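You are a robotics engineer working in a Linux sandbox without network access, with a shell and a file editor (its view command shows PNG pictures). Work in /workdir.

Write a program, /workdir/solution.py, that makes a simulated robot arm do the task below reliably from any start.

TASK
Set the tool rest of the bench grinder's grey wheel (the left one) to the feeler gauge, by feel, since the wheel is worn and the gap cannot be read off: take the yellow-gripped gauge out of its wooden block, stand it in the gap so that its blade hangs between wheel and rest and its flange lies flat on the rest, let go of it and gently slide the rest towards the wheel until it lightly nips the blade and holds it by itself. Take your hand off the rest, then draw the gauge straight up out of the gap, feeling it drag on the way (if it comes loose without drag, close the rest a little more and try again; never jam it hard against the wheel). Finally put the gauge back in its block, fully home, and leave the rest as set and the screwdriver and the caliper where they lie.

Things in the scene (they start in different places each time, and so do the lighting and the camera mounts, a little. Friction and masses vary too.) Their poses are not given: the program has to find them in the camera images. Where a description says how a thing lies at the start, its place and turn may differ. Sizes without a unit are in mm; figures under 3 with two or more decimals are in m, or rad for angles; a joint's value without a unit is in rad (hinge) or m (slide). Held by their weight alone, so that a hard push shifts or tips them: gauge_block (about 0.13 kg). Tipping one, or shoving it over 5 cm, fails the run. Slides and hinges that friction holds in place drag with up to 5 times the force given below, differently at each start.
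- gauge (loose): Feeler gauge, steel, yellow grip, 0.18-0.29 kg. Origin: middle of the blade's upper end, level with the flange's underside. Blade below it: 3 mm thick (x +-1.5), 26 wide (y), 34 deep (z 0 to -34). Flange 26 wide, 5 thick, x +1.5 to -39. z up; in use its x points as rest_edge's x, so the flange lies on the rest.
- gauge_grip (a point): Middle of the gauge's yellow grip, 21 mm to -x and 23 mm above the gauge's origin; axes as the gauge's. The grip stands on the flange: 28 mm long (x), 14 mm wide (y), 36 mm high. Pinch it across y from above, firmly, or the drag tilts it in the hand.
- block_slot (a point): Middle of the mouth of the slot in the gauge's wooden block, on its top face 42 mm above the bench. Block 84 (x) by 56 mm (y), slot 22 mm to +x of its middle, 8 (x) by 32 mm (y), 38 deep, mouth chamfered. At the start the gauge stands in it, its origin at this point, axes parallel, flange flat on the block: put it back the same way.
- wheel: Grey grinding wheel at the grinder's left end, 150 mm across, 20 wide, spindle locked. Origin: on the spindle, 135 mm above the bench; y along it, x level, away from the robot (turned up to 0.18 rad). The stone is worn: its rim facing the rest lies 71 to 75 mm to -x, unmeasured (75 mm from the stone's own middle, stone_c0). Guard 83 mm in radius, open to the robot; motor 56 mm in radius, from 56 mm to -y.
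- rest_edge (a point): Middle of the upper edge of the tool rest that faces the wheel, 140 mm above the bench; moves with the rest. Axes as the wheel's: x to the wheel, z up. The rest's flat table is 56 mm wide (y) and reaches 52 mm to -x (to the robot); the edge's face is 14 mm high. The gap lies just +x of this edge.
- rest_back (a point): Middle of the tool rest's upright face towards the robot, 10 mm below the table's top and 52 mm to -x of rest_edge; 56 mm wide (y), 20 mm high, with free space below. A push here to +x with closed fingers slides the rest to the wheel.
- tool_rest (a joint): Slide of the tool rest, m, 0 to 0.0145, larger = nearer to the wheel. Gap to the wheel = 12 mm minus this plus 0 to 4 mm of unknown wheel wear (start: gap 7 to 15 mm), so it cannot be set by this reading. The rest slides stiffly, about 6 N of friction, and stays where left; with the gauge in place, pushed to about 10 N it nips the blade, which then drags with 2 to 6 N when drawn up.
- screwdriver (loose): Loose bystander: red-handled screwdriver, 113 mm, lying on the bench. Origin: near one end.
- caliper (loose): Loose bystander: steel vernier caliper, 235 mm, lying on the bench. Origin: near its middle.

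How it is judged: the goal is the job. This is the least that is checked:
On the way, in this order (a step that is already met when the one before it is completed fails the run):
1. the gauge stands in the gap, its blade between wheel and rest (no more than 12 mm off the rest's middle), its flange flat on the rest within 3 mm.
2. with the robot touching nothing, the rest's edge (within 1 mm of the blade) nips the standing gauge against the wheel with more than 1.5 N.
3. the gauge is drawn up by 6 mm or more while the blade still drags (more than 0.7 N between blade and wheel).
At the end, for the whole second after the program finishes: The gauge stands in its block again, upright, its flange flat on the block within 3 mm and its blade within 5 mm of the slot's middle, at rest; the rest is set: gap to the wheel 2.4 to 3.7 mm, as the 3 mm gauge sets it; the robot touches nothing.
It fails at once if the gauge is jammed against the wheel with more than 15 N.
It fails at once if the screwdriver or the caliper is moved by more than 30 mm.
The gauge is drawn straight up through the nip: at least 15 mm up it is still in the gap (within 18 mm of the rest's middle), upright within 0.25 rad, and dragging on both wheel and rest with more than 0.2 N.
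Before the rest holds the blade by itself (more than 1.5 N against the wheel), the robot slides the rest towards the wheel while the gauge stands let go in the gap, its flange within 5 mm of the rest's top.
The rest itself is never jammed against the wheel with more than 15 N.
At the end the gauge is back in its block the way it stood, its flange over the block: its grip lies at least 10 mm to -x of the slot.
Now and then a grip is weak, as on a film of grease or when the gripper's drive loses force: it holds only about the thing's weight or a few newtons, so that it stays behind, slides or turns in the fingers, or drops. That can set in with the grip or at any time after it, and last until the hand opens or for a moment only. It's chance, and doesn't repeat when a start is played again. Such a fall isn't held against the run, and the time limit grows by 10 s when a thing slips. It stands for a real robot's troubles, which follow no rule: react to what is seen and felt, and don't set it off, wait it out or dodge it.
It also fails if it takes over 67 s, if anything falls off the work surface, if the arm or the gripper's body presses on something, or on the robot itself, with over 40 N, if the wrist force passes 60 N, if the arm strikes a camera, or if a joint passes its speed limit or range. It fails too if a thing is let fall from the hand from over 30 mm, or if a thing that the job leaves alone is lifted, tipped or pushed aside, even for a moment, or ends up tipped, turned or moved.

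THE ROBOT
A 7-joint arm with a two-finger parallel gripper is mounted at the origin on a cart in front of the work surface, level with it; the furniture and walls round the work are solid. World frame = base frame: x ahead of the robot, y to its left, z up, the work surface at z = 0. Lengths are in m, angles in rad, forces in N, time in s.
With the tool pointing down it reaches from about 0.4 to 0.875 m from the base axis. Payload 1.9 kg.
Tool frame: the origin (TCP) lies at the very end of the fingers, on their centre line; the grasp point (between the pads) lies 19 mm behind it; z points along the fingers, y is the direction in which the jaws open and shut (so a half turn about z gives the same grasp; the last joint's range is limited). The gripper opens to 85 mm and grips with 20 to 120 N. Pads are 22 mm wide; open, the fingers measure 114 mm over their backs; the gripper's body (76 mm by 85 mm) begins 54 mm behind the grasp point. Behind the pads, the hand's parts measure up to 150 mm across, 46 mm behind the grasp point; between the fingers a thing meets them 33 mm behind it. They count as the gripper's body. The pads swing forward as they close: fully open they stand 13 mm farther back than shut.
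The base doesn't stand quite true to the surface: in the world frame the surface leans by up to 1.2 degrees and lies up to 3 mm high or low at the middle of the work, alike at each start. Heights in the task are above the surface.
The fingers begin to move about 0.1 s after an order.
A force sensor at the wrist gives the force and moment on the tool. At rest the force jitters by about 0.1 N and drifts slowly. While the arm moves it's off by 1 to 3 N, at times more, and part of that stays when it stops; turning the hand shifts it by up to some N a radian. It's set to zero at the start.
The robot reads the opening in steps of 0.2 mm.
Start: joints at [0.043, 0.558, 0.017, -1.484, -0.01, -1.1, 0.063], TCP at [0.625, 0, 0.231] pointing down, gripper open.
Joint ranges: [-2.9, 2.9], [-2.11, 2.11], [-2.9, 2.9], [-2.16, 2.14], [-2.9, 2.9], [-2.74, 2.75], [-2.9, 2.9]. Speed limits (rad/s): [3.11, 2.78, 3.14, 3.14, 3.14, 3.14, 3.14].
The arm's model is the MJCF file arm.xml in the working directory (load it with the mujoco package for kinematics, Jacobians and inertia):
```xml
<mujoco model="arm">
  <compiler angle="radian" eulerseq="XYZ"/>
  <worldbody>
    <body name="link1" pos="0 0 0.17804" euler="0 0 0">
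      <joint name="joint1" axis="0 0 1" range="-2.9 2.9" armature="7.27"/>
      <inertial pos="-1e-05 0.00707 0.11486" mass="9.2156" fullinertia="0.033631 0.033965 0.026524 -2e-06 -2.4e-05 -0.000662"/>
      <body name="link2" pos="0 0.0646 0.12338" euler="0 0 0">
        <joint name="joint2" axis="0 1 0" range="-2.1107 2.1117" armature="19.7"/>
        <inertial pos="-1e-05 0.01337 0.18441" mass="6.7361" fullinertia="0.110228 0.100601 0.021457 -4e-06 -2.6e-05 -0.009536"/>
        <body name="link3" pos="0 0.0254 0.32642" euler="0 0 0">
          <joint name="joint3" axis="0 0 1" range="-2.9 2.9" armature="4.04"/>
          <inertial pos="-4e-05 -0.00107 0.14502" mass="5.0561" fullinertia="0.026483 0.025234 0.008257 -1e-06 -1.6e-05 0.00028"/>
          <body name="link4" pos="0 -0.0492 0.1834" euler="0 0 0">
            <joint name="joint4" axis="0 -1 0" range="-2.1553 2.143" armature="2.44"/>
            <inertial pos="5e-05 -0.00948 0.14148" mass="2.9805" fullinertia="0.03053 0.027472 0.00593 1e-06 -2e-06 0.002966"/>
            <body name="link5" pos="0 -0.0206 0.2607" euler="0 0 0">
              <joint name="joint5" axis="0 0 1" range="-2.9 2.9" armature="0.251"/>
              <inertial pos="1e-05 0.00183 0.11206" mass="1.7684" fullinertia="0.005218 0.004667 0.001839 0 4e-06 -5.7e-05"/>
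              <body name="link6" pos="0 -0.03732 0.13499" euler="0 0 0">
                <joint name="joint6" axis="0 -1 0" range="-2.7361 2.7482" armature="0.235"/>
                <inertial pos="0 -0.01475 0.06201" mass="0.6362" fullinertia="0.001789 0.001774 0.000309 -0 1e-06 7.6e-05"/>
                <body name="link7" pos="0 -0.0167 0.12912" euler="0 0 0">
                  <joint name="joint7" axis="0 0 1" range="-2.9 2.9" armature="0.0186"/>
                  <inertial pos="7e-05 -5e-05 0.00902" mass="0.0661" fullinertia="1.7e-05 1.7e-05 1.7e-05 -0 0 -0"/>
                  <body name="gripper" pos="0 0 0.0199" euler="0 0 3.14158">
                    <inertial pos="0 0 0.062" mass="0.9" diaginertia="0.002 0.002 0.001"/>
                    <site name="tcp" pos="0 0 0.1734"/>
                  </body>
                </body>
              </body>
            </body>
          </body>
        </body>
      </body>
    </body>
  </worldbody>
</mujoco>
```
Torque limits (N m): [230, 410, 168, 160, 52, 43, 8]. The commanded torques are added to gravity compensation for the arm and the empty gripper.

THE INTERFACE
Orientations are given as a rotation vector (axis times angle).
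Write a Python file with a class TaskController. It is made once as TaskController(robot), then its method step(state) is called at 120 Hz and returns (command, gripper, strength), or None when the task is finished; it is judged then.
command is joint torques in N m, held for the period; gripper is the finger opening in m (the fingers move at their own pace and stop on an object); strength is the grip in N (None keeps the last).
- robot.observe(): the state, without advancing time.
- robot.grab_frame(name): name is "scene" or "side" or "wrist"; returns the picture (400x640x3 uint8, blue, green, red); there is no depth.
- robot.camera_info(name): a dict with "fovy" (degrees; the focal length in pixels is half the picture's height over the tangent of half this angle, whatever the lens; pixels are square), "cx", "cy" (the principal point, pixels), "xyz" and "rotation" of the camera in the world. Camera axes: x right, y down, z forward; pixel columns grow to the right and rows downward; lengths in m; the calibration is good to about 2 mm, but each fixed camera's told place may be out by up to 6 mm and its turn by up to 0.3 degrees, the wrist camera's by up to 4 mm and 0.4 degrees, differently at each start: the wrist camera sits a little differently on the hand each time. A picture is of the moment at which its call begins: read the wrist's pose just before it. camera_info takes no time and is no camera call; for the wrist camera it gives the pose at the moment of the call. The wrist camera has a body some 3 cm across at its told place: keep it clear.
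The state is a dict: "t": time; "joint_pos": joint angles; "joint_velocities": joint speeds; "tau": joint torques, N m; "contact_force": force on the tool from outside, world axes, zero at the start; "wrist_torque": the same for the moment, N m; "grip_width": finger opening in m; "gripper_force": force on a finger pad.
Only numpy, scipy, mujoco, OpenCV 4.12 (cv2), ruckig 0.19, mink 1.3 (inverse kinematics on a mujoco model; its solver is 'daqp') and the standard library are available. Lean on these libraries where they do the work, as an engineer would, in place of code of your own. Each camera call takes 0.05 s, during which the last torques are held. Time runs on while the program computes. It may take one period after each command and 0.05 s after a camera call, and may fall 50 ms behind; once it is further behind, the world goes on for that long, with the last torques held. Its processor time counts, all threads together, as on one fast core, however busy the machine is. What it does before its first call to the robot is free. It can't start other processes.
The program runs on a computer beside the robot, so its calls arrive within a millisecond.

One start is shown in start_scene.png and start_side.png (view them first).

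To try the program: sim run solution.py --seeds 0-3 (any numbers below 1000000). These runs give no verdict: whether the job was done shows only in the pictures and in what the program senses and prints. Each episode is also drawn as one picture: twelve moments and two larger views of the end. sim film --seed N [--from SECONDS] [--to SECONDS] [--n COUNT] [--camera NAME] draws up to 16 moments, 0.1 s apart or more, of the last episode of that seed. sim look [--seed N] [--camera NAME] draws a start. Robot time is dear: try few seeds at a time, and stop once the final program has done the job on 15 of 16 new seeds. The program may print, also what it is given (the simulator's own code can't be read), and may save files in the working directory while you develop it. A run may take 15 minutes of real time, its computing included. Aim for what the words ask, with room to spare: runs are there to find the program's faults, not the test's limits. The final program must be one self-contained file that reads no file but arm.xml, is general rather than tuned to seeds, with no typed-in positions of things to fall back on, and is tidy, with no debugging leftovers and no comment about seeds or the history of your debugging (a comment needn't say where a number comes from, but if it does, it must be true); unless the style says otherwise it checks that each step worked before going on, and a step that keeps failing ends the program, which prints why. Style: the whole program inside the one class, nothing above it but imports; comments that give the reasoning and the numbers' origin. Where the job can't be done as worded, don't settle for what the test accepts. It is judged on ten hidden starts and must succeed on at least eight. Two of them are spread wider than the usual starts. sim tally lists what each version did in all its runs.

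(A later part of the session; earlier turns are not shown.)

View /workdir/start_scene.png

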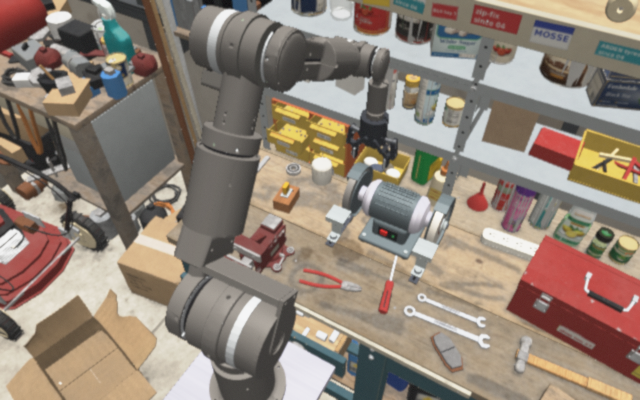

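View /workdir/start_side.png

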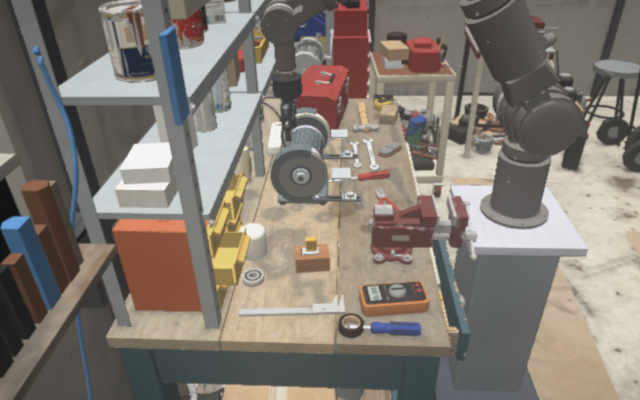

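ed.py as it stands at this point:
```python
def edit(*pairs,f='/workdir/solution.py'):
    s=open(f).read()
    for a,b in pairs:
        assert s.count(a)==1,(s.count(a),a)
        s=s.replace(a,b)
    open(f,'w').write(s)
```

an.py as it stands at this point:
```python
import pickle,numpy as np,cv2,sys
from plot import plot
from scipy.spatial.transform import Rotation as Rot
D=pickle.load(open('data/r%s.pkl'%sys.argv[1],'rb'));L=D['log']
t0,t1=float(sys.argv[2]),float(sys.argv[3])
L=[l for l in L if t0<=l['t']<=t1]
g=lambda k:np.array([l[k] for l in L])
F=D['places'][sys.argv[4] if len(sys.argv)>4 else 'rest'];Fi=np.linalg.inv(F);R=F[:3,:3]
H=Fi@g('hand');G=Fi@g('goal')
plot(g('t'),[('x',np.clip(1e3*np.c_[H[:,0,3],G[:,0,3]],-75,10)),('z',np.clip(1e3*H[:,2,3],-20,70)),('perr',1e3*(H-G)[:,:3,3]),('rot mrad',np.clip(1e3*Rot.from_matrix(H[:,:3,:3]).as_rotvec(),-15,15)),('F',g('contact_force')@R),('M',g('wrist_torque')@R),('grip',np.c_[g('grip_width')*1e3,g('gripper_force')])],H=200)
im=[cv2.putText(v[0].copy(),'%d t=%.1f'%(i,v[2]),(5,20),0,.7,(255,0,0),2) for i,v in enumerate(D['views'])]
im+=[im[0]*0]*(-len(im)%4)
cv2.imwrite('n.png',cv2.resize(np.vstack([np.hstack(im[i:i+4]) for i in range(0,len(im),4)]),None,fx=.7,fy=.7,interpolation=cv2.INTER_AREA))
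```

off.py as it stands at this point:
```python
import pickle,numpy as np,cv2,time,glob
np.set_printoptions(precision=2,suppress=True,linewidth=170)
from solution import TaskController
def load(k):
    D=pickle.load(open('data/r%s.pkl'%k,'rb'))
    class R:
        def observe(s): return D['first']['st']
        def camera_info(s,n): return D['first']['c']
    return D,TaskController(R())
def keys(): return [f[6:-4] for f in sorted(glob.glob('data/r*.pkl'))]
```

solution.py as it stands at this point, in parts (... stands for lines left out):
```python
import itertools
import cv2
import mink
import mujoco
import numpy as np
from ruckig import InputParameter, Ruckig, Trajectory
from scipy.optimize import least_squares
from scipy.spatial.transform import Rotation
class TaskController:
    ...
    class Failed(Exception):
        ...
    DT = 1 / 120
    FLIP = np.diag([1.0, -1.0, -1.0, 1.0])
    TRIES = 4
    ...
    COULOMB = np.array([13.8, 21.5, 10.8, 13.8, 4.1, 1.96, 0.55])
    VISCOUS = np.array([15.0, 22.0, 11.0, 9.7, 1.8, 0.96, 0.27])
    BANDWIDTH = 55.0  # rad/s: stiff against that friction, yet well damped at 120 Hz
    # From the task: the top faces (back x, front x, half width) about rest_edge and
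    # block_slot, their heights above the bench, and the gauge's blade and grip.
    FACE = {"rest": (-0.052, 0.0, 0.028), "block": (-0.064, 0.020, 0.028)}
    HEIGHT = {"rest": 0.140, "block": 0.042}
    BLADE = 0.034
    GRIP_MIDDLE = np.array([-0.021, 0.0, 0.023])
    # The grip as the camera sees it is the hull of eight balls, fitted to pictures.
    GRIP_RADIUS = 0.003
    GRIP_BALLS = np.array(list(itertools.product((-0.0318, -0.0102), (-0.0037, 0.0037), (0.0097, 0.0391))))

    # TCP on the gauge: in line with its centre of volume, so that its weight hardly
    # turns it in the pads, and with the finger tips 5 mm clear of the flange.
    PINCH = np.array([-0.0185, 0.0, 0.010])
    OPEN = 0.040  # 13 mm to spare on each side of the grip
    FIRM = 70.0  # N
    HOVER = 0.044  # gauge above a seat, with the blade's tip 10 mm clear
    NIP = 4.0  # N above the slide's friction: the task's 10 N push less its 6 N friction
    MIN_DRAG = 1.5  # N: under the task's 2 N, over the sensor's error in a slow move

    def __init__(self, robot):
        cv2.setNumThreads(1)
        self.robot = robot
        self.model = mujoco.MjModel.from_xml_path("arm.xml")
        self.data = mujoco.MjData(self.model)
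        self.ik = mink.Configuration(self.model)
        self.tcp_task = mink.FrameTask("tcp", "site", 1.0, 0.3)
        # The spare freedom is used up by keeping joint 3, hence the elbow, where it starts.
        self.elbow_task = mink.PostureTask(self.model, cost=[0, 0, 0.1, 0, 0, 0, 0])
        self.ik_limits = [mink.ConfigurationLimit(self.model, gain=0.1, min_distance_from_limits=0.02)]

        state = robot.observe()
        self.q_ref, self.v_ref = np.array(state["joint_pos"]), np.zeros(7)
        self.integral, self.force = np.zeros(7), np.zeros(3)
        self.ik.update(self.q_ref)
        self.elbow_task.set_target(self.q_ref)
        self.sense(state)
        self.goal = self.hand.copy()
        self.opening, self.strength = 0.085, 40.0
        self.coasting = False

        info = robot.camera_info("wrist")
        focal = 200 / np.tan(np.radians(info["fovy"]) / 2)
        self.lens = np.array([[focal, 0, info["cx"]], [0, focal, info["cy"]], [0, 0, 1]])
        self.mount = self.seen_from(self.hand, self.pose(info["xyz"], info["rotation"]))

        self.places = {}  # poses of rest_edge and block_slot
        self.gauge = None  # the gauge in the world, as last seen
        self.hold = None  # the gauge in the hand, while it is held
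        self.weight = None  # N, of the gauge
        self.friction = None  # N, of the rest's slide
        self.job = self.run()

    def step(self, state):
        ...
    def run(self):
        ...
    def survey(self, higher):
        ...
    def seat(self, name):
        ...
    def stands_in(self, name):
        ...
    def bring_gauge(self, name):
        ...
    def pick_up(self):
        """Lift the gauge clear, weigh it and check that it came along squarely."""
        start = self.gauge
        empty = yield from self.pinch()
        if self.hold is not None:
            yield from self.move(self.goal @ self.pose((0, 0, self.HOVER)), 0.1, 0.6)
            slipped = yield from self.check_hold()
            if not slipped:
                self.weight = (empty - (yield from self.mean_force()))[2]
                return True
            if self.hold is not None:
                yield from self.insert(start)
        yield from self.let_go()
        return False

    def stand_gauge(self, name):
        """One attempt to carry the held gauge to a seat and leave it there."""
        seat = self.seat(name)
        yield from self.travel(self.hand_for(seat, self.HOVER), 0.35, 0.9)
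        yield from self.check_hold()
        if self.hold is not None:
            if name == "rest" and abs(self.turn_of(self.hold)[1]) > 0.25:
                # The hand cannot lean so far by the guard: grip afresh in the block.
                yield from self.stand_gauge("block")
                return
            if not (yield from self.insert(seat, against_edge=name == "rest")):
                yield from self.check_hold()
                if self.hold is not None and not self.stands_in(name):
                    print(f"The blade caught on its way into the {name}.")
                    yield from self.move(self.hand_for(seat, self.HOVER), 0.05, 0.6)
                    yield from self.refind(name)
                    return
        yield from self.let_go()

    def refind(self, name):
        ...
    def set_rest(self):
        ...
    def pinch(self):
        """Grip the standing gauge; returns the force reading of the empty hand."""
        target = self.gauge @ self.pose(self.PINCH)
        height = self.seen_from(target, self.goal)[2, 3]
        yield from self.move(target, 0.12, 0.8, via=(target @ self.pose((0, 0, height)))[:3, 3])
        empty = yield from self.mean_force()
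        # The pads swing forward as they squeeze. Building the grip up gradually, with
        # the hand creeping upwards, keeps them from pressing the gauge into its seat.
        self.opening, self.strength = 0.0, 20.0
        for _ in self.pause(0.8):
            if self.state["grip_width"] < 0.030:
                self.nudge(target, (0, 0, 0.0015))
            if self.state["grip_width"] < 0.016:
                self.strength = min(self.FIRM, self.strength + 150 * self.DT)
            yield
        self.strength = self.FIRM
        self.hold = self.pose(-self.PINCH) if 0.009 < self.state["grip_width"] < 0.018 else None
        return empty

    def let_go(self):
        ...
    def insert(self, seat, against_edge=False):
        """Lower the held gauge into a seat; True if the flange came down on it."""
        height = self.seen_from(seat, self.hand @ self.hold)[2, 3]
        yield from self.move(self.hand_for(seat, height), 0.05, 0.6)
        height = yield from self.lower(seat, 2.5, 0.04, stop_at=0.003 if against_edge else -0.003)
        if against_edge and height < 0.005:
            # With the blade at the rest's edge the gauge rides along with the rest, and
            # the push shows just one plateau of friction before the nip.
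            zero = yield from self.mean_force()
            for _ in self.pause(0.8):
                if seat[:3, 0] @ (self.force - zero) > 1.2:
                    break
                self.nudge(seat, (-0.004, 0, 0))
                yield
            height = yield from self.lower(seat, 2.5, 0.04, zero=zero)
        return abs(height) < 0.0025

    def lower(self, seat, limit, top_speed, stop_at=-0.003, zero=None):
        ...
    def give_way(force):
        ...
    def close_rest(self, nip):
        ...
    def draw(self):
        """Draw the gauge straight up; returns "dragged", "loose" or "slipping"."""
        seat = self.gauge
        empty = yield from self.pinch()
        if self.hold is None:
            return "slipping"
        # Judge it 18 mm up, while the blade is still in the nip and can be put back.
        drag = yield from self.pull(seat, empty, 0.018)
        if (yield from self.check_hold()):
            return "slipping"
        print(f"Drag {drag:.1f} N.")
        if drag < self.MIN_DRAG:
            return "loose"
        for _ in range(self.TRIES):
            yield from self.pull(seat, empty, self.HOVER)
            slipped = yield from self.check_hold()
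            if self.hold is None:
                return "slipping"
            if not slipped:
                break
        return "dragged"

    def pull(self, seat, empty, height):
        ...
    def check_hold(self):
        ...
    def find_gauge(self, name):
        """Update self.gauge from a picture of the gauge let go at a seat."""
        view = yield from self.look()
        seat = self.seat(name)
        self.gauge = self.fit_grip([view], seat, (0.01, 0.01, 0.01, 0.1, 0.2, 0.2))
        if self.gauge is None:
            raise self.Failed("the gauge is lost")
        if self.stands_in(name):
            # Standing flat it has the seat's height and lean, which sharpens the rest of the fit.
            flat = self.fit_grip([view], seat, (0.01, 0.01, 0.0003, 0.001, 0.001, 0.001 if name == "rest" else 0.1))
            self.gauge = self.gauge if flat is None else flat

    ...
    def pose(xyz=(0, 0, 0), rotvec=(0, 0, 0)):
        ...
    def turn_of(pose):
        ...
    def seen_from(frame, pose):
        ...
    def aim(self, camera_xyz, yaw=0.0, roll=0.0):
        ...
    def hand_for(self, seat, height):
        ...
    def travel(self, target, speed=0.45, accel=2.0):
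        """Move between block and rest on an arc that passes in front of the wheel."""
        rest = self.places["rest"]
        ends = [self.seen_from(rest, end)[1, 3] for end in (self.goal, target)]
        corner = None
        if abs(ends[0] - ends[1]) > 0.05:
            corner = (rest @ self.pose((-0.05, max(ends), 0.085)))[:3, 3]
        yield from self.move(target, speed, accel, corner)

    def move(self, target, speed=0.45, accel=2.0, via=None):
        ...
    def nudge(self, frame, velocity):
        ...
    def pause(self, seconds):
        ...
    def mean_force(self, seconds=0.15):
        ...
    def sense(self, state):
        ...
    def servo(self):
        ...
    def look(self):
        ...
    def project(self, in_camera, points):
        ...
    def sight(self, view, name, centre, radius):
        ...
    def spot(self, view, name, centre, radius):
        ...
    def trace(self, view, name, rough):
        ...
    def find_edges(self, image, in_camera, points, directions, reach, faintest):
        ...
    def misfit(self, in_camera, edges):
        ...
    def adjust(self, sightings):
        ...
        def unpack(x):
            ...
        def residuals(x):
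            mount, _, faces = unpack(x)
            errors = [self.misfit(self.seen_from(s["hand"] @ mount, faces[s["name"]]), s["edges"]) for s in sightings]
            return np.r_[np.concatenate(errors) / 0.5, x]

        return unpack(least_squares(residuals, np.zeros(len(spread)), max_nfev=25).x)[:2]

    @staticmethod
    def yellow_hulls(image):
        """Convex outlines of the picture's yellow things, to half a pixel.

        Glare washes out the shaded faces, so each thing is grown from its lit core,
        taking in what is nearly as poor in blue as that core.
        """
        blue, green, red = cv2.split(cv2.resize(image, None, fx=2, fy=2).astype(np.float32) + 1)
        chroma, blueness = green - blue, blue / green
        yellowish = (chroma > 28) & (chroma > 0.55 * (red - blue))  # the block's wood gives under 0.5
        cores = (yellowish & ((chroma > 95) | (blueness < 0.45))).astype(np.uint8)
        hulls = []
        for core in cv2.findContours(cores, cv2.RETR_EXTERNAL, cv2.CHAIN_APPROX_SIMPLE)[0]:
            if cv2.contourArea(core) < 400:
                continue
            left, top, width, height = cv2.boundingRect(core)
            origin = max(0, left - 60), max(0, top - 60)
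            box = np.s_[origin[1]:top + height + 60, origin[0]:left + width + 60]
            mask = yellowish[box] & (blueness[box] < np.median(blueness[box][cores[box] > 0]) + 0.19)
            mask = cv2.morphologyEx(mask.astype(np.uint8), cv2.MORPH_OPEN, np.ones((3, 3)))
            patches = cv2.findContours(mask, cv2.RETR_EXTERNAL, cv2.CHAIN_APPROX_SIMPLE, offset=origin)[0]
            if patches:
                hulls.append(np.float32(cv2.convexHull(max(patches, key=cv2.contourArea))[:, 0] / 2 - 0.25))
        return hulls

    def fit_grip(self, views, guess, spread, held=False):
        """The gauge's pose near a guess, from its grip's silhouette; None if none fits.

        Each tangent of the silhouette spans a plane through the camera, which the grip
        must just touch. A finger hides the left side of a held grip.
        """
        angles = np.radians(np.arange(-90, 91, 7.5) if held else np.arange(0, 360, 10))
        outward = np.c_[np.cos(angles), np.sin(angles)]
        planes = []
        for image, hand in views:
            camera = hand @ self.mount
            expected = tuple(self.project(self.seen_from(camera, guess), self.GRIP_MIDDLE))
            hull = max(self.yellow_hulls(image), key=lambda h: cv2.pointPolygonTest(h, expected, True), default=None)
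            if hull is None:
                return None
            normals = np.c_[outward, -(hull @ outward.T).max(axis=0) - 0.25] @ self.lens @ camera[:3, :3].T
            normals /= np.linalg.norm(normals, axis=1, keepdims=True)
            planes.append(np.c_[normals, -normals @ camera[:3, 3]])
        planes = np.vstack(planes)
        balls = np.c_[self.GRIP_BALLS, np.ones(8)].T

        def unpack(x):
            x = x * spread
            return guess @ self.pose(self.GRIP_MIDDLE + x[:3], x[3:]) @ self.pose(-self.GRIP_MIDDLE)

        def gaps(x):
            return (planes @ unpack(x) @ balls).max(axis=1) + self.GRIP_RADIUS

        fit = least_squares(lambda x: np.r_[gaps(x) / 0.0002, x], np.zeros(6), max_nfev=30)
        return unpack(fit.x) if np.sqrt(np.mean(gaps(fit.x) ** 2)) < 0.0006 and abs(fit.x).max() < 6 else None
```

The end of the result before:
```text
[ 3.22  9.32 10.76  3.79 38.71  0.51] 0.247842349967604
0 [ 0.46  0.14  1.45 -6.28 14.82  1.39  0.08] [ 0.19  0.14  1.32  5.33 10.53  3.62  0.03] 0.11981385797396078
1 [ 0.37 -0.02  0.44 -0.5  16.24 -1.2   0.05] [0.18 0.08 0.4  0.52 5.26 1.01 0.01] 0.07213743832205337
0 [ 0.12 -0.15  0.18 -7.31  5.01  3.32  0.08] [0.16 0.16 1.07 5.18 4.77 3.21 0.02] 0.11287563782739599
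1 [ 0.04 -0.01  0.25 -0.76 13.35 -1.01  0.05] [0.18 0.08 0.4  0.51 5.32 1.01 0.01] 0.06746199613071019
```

```bash
cd /workdir; python - <<'E'
from ed import edit
s=open('solution.py').read()
def between(a,b): i=s.index(a);return s[i:s.index(b,i)]
edit(('GRIP_RADIUS = 0.003\n','GRIP_RADIUS = 0.0032\n'),('(-0.0037, 0.0037), (0.0097, 0.0391)','(-0.0038, 0.0038), (0.0093, 0.0387)'),
('"site", 1.0, 0.3)','"site", 1.0, 0.1)'),
(between('    NIP = 4.0','\n    def __init__'),'''    # Push above the slide's friction, N. With the overshoot on stopping it comes to about
    # 4 N, the task's 10 N push less its 6 N of friction.
    NIP = 3.5
    MIN_DRAG = 2.5  # N, well above the sensor's error in a slow move
'''),
('''            if not slipped:
                self.weight''','''            if not slipped and self.grip_is_firm():
                self.weight'''),
('''self.travel(self.hand_for(seat, self.HOVER), 0.35, 0.9)''','''self.travel(self.hand_for(seat, self.HOVER + 0.018), 0.35, 0.8)'''),
('''        seat = self.seat(name)
        yield from self.travel''','''        seat = self.seat(name)
        # Arrive high enough to clear the seat even if the gauge slides down on the way.
        yield from self.travel'''),
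('max(ends), 0.085','max(ends), 0.095'),
('''        self.hold = self.pose(-self.PINCH) if 0.009 < self.state["grip_width"] < 0.018 else None
        return empty
''','''        self.hold = self.pose(-self.PINCH) if self.grip_is_firm() else None
        return empty

    def grip_is_firm(self):
        """Whether the pads are on the 14 mm grip with most of the force ordered."""
        width, force = self.state["grip_width"], self.state["gripper_force"]
        firm = 0.009 < width < 0.018 and force > 0.7 * self.FIRM
        if not firm:
            print(f"Poor grip: {force:.0f} N at {1000 * width:.1f} mm.")
        return firm
'''),
('''        height = self.seen_from(seat, self.hand @ self.hold)[2, 3]
        yield from self.move(self.hand_for(seat, height), 0.05, 0.6)''','''        height = min(self.HOVER, self.seen_from(seat, self.hand @ self.hold)[2, 3])
        yield from self.move(self.hand_for(seat, height), 0.08, 0.6)'''),
('''        if (yield from self.check_hold()):
''','''        if (yield from self.check_hold()) or not self.grip_is_firm():
'''),
('def yellow_hulls(image):','def yellow_hulls(image, margin):'),
('taking in what is nearly as poor in blue as that core.','taking in what is as poor in blue as that core, within the margin.'),
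('> 0]) + 0.19)','> 0]) + margin)'),
(s[s.index('    def fit_grip('):],'''    def tangent_planes(self, view, guess, held, margin):
        """Planes through the camera that touch the yellow thing nearest to the guessed grip."""
        image, hand = view
        camera = hand @ self.mount
        expected = tuple(self.project(self.seen_from(camera, guess), self.GRIP_MIDDLE))
        hull = max(self.yellow_hulls(image, margin), default=None,
                   key=lambda outline: cv2.pointPolygonTest(outline, expected, True))
        if hull is None:
            return None
        # A finger hides the left side of a held grip.
        angles = np.radians(np.arange(-90, 91, 7.5) if held else np.arange(0, 360, 10))
        outward = np.c_[np.cos(angles), np.sin(angles)]
        normals = np.c_[outward, -(hull @ outward.T).max(axis=0) - 0.5] @ self.lens @ camera[:3, :3].T
        normals /= np.linalg.norm(normals, axis=1, keepdims=True)
        return np.c_[normals, -normals @ camera[:3, 3]]

    def fit_grip(self, views, guess, spread, held=False):
        """The gauge's pose near a guess, from its grip's silhouettes; None if none fits.

        spread is how far the guess may be out, in position and rotation vector.
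        """
        balls = np.c_[self.GRIP_BALLS, np.ones(8)].T

        def unpack(x):
            x = x * spread
            return guess @ self.pose(self.GRIP_MIDDLE + x[:3], x[3:]) @ self.pose(-self.GRIP_MIDDLE)

        def residuals(x, planes):
            gaps = (planes @ unpack(x) @ balls).max(axis=1) + self.GRIP_RADIUS
            return np.r_[gaps / 0.0002, x]

        # A clean silhouette fits to about 0.1 mm; if this one doesn't, cut it out differently.
        for margin in (0.19, 0.12, 0.26):
            planes = [self.tangent_planes(view, guess, held, margin) for view in views]
            if all(part is not None for part in planes):
                fit = least_squares(residuals, np.zeros(6), args=(np.vstack(planes),), max_nfev=30)
                if np.sqrt(np.mean(fit.fun[:-6] ** 2)) < 1.5 and abs(fit.x).max() < 6:
                    return unpack(fit.x)
        return None
'''))
E
cat solution.py logger.py > dev.py; sim run dev.py --seeds 1,4,5,8,9,10,11,15 | grep -v drawn
```

```text
seed 1: ran (30.95 s, 0.18 s of it while the program computed)
  peaks (forces smoothed over 0.04 s; joint_speed as a share of its limit): {'wrist_N': 15.92, 'joint_speed': 0.59}
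  printed:
    mount [ 2.39 -1.41  0.24] [2.71 0.92 2.54] up [-10.73 -13.23] inl [80, 80, 77, 78, 80]
    rest [517.59  46.91 139.44] 0.16  block [611.92 324.37  46.11] -0.38
       fit 5.2 free [-0.2  -0.15 -0.82] [-11.   5.   7.]
       fit 8.3 held [-0.11  0.04 -1.21] [-0.  9.  0.]
       fit 10.5 held [-0.12  0.04 -1.11] [-0. 13. -0.]
       fit 14.3 free [-2.05 -0.19 -0.4 ] [-7.  3.  1.]
    Rest pushed 8.6 mm: friction 12.1 N, nip 3.5 N.
       fit 19.1 free [-1.72 -0.31 -0.52] [-10.   4.   0.]
       fit 22.1 held [ 0.04 -0.06  0.48] [-0. 14. -2.]
    Drag 6.3 N.
       fit 23.8 held [ 0.04 -0.05 -1.52] [-1. 21.  0.]
       fit 25.9 held [-0.    0.03 -1.59] [-1. 34. -0.]
       fit 29.0 free [ 0.12 -0.1  -0.96] [-9.  9.  1.]
    Done: the rest is set and the gauge is home.
    KEY 46895 w 2.313090490955684 travel 3.4, pinch 5.2, travel 8.5, insert 10.5, let_go 13.4, close_rest 14.3, pinch 19.1, pull 20.9, pull 22.1, travel 23.8, insert 25.9, let_go 28.2
seed 4: ran (12.55 s, 0.11 s of it while the program computed)
  peaks (forces smoothed over 0.04 s; joint_speed as a share of its limit): {'wrist_N': 45.36, 'joint_speed': 0.48}
  printed:
    mount [-0.22  0.33 -0.14] [2.84 1.53 2.51] up [ -8.4  -11.67] inl [80, 80, 78, 74, 80]
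    rest [579.29  16.18 136.93] -0.15  block [583.01 214.2   41.26] 0.04
       fit 4.8 free [-0.12 -0.21 -0.4 ] [-15.  -1.   9.]
    Poor grip: 39 N at 13.5 mm.
       fit 7.8 free [-0.4  -0.43 -0.66] [-4. -2.  1.]
       fit 10.1 held [ 0.11 -0.16 -0.04] [-2. 20. -2.]
    Poor grip: 36 N at 13.5 mm.
    Stopped: the hand ran into something
    KEY 45891 w None travel 3.4, pinch 4.8, let_go 7.0, pinch 7.8, insert 10.1, let_go 10.8
seed 5: ran (29.66 s, 0.12 s of it while the program computed)
  peaks (forces smoothed over 0.04 s; joint_speed as a share of its limit): {'wrist_N': 14.28, 'joint_speed': 0.55}
  printed:
    mount [-1.41  2.11  0.56] [-0.18  0.44 -2.83] up [ -7.37 -12.43] inl [78, 80, 75, 73, 79]
    rest [529.95  38.77 138.35] 0.14  block [551.61 303.35  43.79] -0.05
       fit 4.9 free [-0.06 -0.09  0.  ] [-14.   3.   9.]
       fit 8.0 held [-0.1  -0.02 -1.19] [-1. 12. -1.]
       fit 10.1 held [-0.2   0.   -1.26] [-1. 12. -1.]
       fit 14.0 free [-2.05 -0.22 -0.96] [-12.   3.   5.]
    Rest pushed 4.7 mm: friction 10.7 N, nip 3.6 N.
       fit 17.7 free [-1.62 -0.27 -1.02] [-9.  1.  2.]
       fit 20.7 held [-0.06 -0.04  0.45] [-0. 11. -1.]
    Drag 4.7 N.
       fit 22.4 held [-0.02 -0.03  0.46] [-0. 10. -1.]
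       fit 24.3 held [-0.01 -0.15  0.38] [-1.  7. -1.]
       fit 27.7 free [ 0.14  0.09 -0.46] [-7. 10.  2.]
    Done: the rest is set and the gauge is home.
    KEY 48102 w 2.5034165027823883 travel 3.4, pinch 4.9, travel 8.2, insert 10.1, let_go 13.1, close_rest 14.0, pinch 17.7, pull 19.5, pull 20.7, travel 22.4, insert 24.3, let_go 26.9
seed 8: ran (34.97 s, 0.29 s of it while the program computed)
  peaks (forces smoothed over 0.04 s; joint_speed as a share of its limit): {'wrist_N': 17.03, 'joint_speed': 0.5}
  printed:
    mount [ 1.13 -1.08  0.42] [ 1.52 -1.62 -3.24] up [ -8.3  -11.93] inl [80, 80, 74, 75, 60]
    rest [518.13  57.88 139.92] 0.10  block [579.16 217.64  44.32] -0.02
       fit 4.8 free [-0.29  0.01 -0.3 ] [-15.   5.  13.]
       fit 7.9 held [-0.5  -0.02 -1.07] [-0.  4. -1.]
       fit 9.8 held [-0.49 -0.04 -1.05] [-0.  3. -1.]
       fit 13.7 free [-1.95 -0.24 -1.15] [-8. -1.  1.]
    Rest pushed 6.3 mm: friction 12.2 N, nip 3.8 N.
       fit 17.9 free [-1.66 -0.22 -1.17] [-8.  2.  2.]
    Poor grip: 18 N at 13.7 mm.
    The draw ended with the gauge slipping.
       fit 20.6 free [-1.65 -0.22 -1.1 ] [-7. -0.  3.]
    Poor grip: 5 N at 13.9 mm.
    The draw ended with the gauge slipping.
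       fit 23.3 free [-1.64 -0.2  -1.05] [-5. -6.  3.]
       fit 26.3 held [-0.16  0.    0.13] [-1.  6. -1.]
    Drag 6.5 N.
       fit 28.0 held [0.05 0.02 0.38] [-1. -0. -1.]
       fit 29.6 held [ 0.01 -0.01  0.31] [-1.  2. -0.]
       fit 33.0 free [ 0.05  0.03 -0.39] [-7. 13. -1.]
    Done: the rest is set and the gauge is home.
    KEY 47909 w 2.31662375901907 travel 3.4, pinch 4.8, travel 8.1, insert 9.8, let_go 12.8, close_rest 13.7, pinch 17.9, let_go 19.7, pinch 20.6, let_go 22.4, pinch 23.3, pull 25.1, pull 26.3, travel 28.0, insert 29.6, let_go 32.2
seed 9: ran (11.72 s, 0.15 s of it while the program computed)
  peaks (forces smoothed over 0.04 s; joint_speed as a share of its limit): {'wrist_N': 6.98, 'joint_speed': 0.55}
  printed:
    mount [-1.78 -1.05  1.35] [-3.65 -0.69  0.34] up [ -6.56 -11.22] inl [78, 80, 74, 75, 80]
    rest [542.66 -32.83 139.12] 0.10  block [614.67 266.61  44.95] -0.05
       fit 5.1 free [-0.2  -0.29 -0.31] [-15.   1.   7.]
       fit 8.2 held [-4.14 -1.47 -4.83] [-13.  58.  -8.]
    The gauge has moved 6.5 mm and 0.06 rad in the fingers.
       fit none
    Stopped: the gauge is lost
    KEY 46921 w None travel 3.4, pinch 5.1, insert 8.2, let_go 9.5
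seed 10: ran (29.89 s, 0.18 s of it while the program computed)
  peaks (forces smoothed over 0.04 s; joint_speed as a share of its limit): {'wrist_N': 16.47, 'joint_speed': 0.45}
  printed:
    mount [ 1.89 -2.26 -1.53] [0.76 3.28 2.22] up [ -5.02 -10.62] inl [77, 80, 72, 76, 80]
    rest [575.42 -24.74 138.43] -0.13  block [529.95 222.67  42.82] 0.37
       fit 4.9 free [-0.01 -0.01  1.3 ] [-12.  11.   3.]
       fit 8.0 held [-0.08 -0.05 -0.48] [-0.  3. -1.]
       fit 10.0 held [-0.05 -0.03 -0.39] [-0.  4. -2.]
       fit 13.9 free [-2.09 -0.14 -0.82] [-7.  0.  4.]
    Rest pushed 6.6 mm: friction 12.2 N, nip 3.5 N.
       fit 18.2 free [-1.73 -0.16 -0.87] [-7. -1.  5.]
       fit 21.2 held [ 0.09 -0.07  0.52] [-1. 12.  0.]
    Drag 6.7 N.
       fit 22.9 held [ 0.2  -0.1   0.49] [-1.  3. -1.]
       fit 24.6 held [ 0.2  -0.08  0.64] [-2.  9.  0.]
       fit 27.9 free [ 0.16 -0.14 -0.2 ] [-7.  9. -0.]
    Done: the rest is set and the gauge is home.
    KEY 46615 w 2.271268734125992 travel 3.5, pinch 4.9, travel 8.2, insert 10.0, let_go 13.0, close_rest 13.9, pinch 18.2, pull 20.0, pull 21.2, travel 22.9, insert 24.6, let_go 27.2
seed 11: ran (32.41 s, 0.25 s of it while the program computed)
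  peaks (forces smoothed over 0.04 s; joint_speed as a share of its limit): {'wrist_N': 15.83, 'joint_speed': 0.46}
  printed:
    mount [-0.65 -3.41 -0.7 ] [ 1.38 -4.95 -2.24] up [-8.36 -6.49] inl [80, 80, 76, 79, 80]
    rest [519.47   6.14 137.99] 0.11  block [610.35 155.57  41.72] 0.32
       fit 4.7 free [-0.02  0.06  0.2 ] [-9.  4. 11.]
    The gauge has slipped out of the fingers.
       fit 8.8 free [-2.5  -1.   -0.05] [2. 8. 1.]
       fit 11.1 held [-0.02 -0.06 -0.1 ] [-1. 12. -1.]
       fit 12.9 held [-0.09 -0.09 -0.17] [-2. 14. -2.]
       fit 17.1 free [-2.38 -0.18 -1.24] [-2.  3.  2.]
    Rest pushed 5.2 mm: friction 12.2 N, nip 3.5 N.
       fit 20.9 free [-2.   -0.2  -1.56] [ 0. -2.  3.]
       fit 23.8 held [-0.07 -0.13  0.35] [-2. 12. -2.]
    Drag 4.2 N.
       fit 25.5 held [-0.06 -0.02  0.41] [-0. 15. -2.]
       fit 27.2 held [-0.04 -0.13  0.35] [-2.  9. -2.]
       fit 30.4 free [0.03 0.02 0.31] [-1.  9.  1.]
    Done: the rest is set and the gauge is home.
    KEY 45677 w 2.5076947612129983 travel 3.4, pinch 4.7, let_go 7.9, pinch 8.8, travel 11.3, insert 12.9, let_go 16.2, close_rest 17.1, pinch 20.9, pull 22.6, pull 23.8, travel 25.5, insert 27.2, let_go 29.6
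seed 15: ran (11.18 s, 0.12 s of it while the program computed)
  peaks (forces smoothed over 0.04 s; joint_speed as a share of its limit): {'wrist_N': 5.9, 'joint_speed': 0.48}
  printed:
    mount [2.66 0.6  2.16] [5.93 3.89 0.6 ] up [ -7.72 -10.77] inl [80, 77, 73, 73, 78]
    rest [517.8   53.42 140.21] 0.13  block [565.37 182.42  43.96] 0.33
       fit 4.7 free [ 0.01 -0.21  0.11] [-12.   5.   5.]
       fit 7.8 held [-2.88 -0.9  -3.53] [-8. 44. -6.]
    The gauge has moved 4.6 mm and 0.04 rad in the fingers.
       fit none
    Stopped: the gauge is lost
    KEY 48591 w None travel 3.5, pinch 4.7, insert 7.8, let_go 9.0
8 run
```

```bash
cd /workdir; python an.py 45891 5.5 12 block; python -c "
from off import *
T=[]
for k,ids in (('45891',(3,4,5)),('46921',(3,4,5)),('48591',(3,4,5)),('46895',(8,9,10))):
    D,c=load(k)
    for i in ids:
        im=D['views'][i][0];o=np.array((290,170 if i>3 else 60))
        r=cv2.warpAffine(im,np.array([[1.8,0,-1.8*o[0]],[0,1.8,-1.8*o[1]]]),(310,410))
        for h in c.yellow_hulls(im,.19): cv2.polylines(r,[((h-o)*1.8).round().astype(np.int32)],True,(255,0,0))
        T.append(r)
        if i==3: print(k,im[215,380],im[175,368],im[100,360],im[200,450])
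cv2.imwrite('n.png',np.vstack([np.hstack(T[i:i+6]) for i in range(0,len(T),6)]))"; ls -t pics | head -9
```

View /workdir/n.png

View /workdir/m.png

```text
45891 [109 164 224] [ 95 230 250] [103 151 212] [150 185 204]
46921 [ 93 140 195] [ 87 212 242] [ 95 140 194] [152 181 204]
48591 [ 93 135 195] [ 94 228 251] [ 98 146 205] [145 177 199]
film_22_15.png
film_22_11.png
film_22_10.png
film_22_9.png
film_22_8.png
film_22_5.png
film_22_4.png
film_22_1.png
film_14_7.png
```

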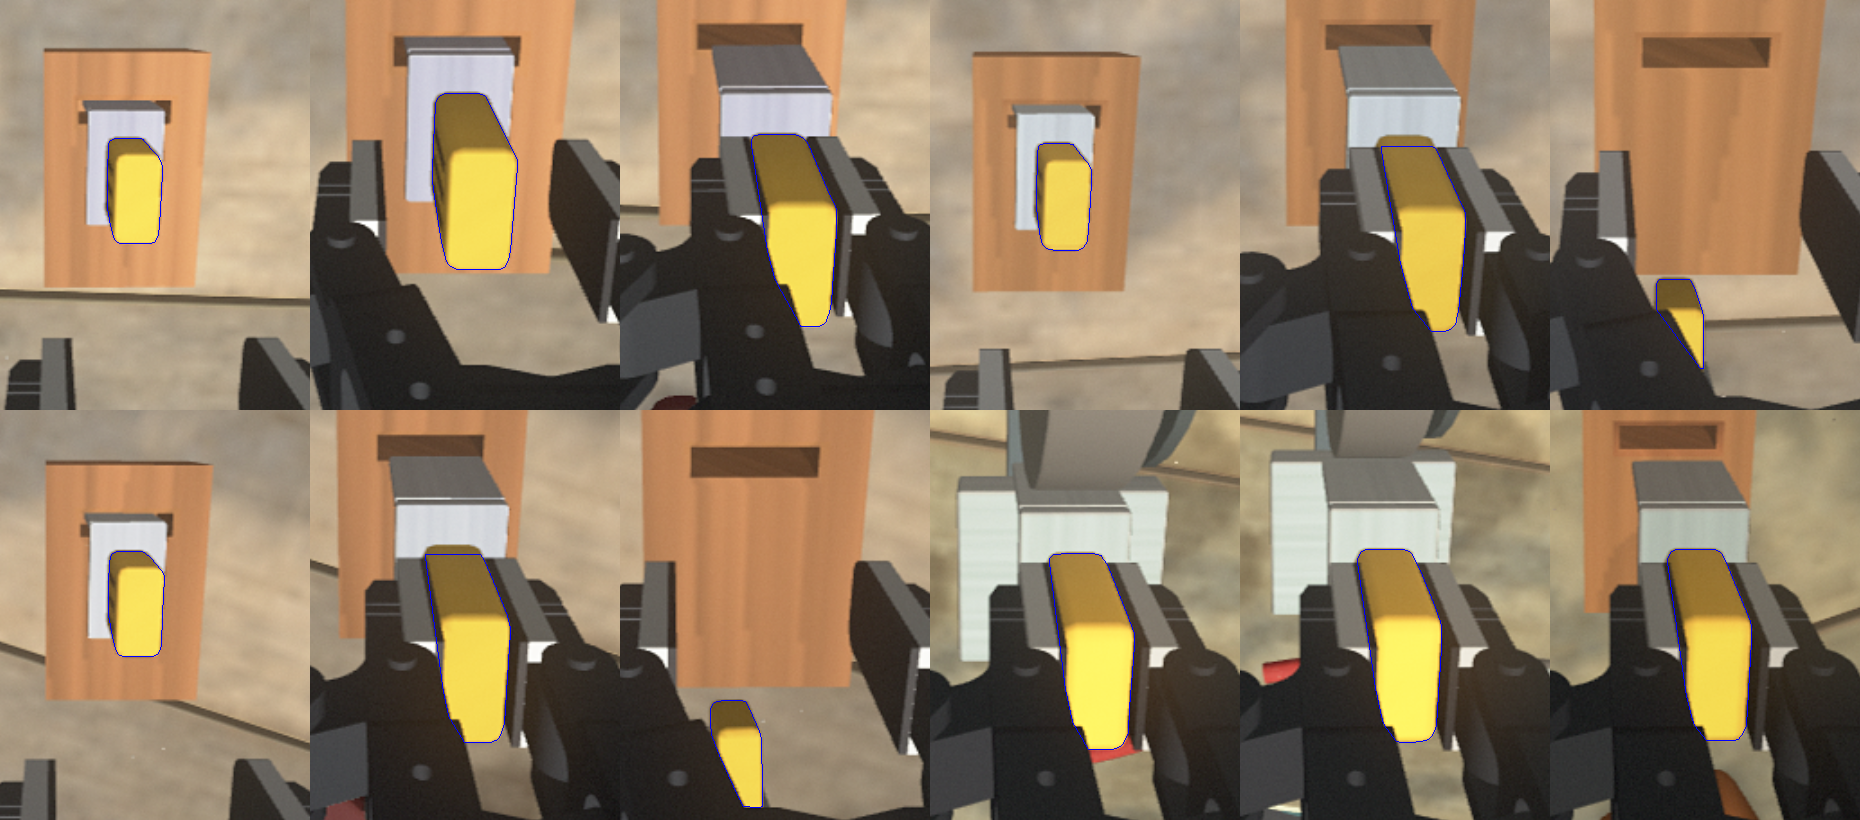

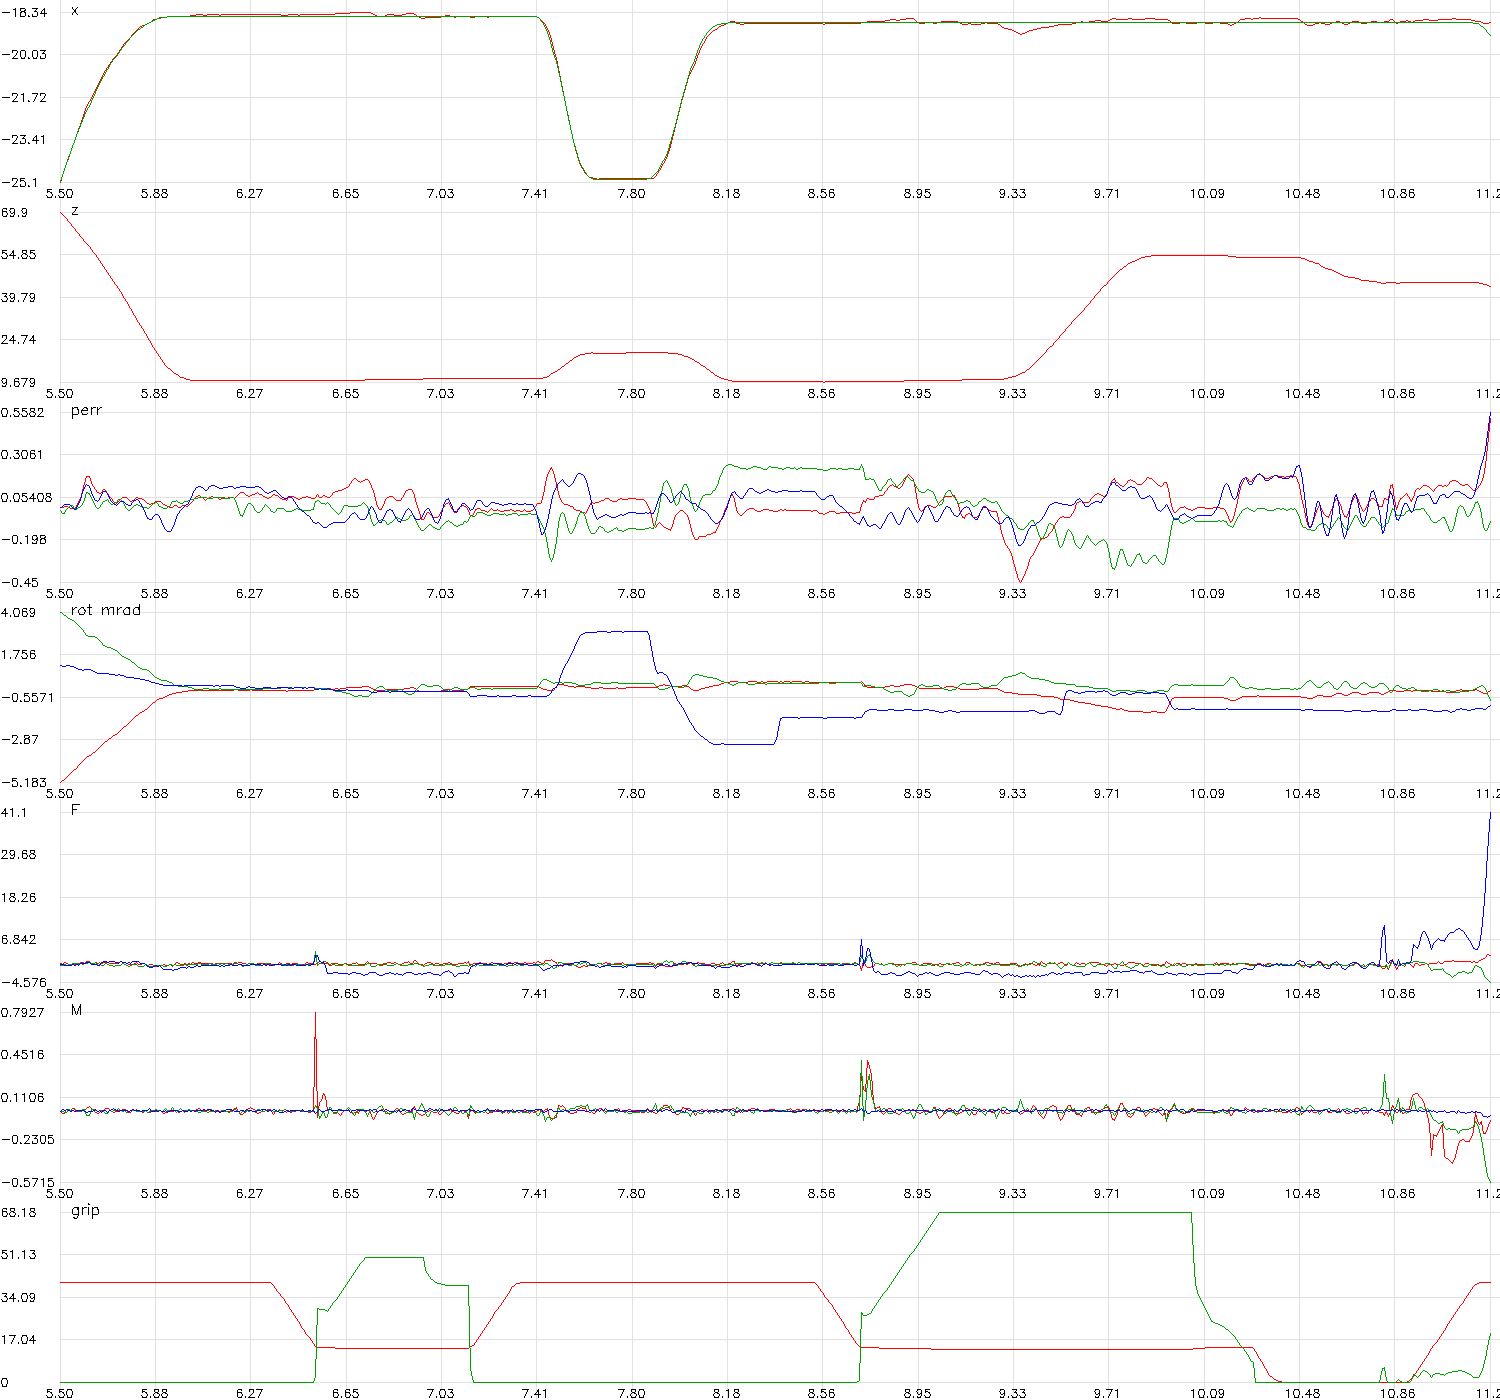

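```bash
cd /workdir; cat > drop.py <<'E'
import mujoco,numpy as np,collections,pickle
X='''<mujoco><option timestep="0.001" cone="elliptic"/><default><geom friction="0.7" solref="0.006 1"/></default><worldbody><geom type="plane" size="1 1 1"/><body><freejoint/>
<geom type="box" size=".0015 .013 .017" pos="0 0 -.017" density="10000"/><geom type="box" size=".02025 .013 .0025" pos="-.01875 0 .0025" density="10000"/><geom type="box" size=".014 .007 .018" pos="-.021 0 .023" density="10000"/></body></worldbody></mujoco>'''
m=mujoco.MjModel.from_xml_string(X);r=np.random.default_rng(0)
for z,v in ((.06,0),(.06,.3),(.1,.05),(.1,.3),(.19,.05),(.19,.3)):
    C=collections.Counter();Y=[];P=[]
    for i in range(60):
        d=mujoco.MjData(m);d.qpos[2]=z;d.qpos[4:7]=r.normal(0,[.01,.06,.01]);d.qvel[:]=r.normal(0,[.04,.02,.03,.3,1,.2]);d.qvel[1]+=v*r.uniform(.4,1.1)
        mujoco.mj_step(m,d,1500);R=d.xmat[1].reshape(3,3);C[tuple((np.r_[R[2,0],abs(R[2,1]),R[2,2]].round(1)+0).tolist())]+=1;Y.append(np.arctan2(R[1,2],-R[0,2]));P.append(d.qpos[:2].copy())
    print(z,v,dict(C),np.percentile(Y,[10,50,90]).round(2),np.mean(P,0).round(3))
E
python drop.py; python -c "
from off import *
for k,i in (('46921',4),('48591',4)):
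    D,c=load(k);im=D['views'][i][0];print([tuple(map(int,im[y,380 if k=='46921' else 368,::-1])) for y in range(240,262,2)])
"; sim film --seed 9 --from 9.3 --to 10.8 --n 8 --camera side
```

View /workdir/pics/film_22_9.png

```text
0.06 0 {(1.0, 0.0, -0.1): 60} [-0.04 -0.01  0.05] [-0.057 -0.   ]
0.06 0.3 {(1.0, 0.0, -0.1): 60} [-0.    0.11  0.21] [-0.057  0.023]
0.1 0.05 {(1.0, 0.0, -0.1): 60} [-0.16  0.01  0.18] [-0.06   0.006]
0.1 0.3 {(1.0, 0.0, -0.1): 60} [-0.03  0.05  0.3 ] [-0.059  0.029]
0.19 0.05 {(1.0, 0.0, -0.1): 53, (-1.0, 0.0, -0.2): 7} [-0.59 -0.01  0.66] [-0.07   0.005]
0.19 0.3 {(1.0, 0.0, -0.1): 50, (-1.0, 0.0, -0.2): 9, (0.0, 1.0, -0.2): 1} [-2.85  0.01  0.7 ] [-0.076  0.044]
[(194, 201, 208), (196, 204, 209), (194, 200, 208), (142, 112, 52), (146, 116, 59), (146, 119, 61), (147, 117, 58), (149, 119, 59), (147, 118, 59), (148, 117, 58), (148, 119, 59)]
[(216, 218, 221), (215, 219, 221), (217, 219, 226), (124, 98, 46), (129, 102, 50), (130, 102, 51), (132, 106, 55), (131, 105, 53), (128, 102, 49), (132, 104, 51), (130, 102, 47)]
picture: /workdir/pics/part_0_9.png
```

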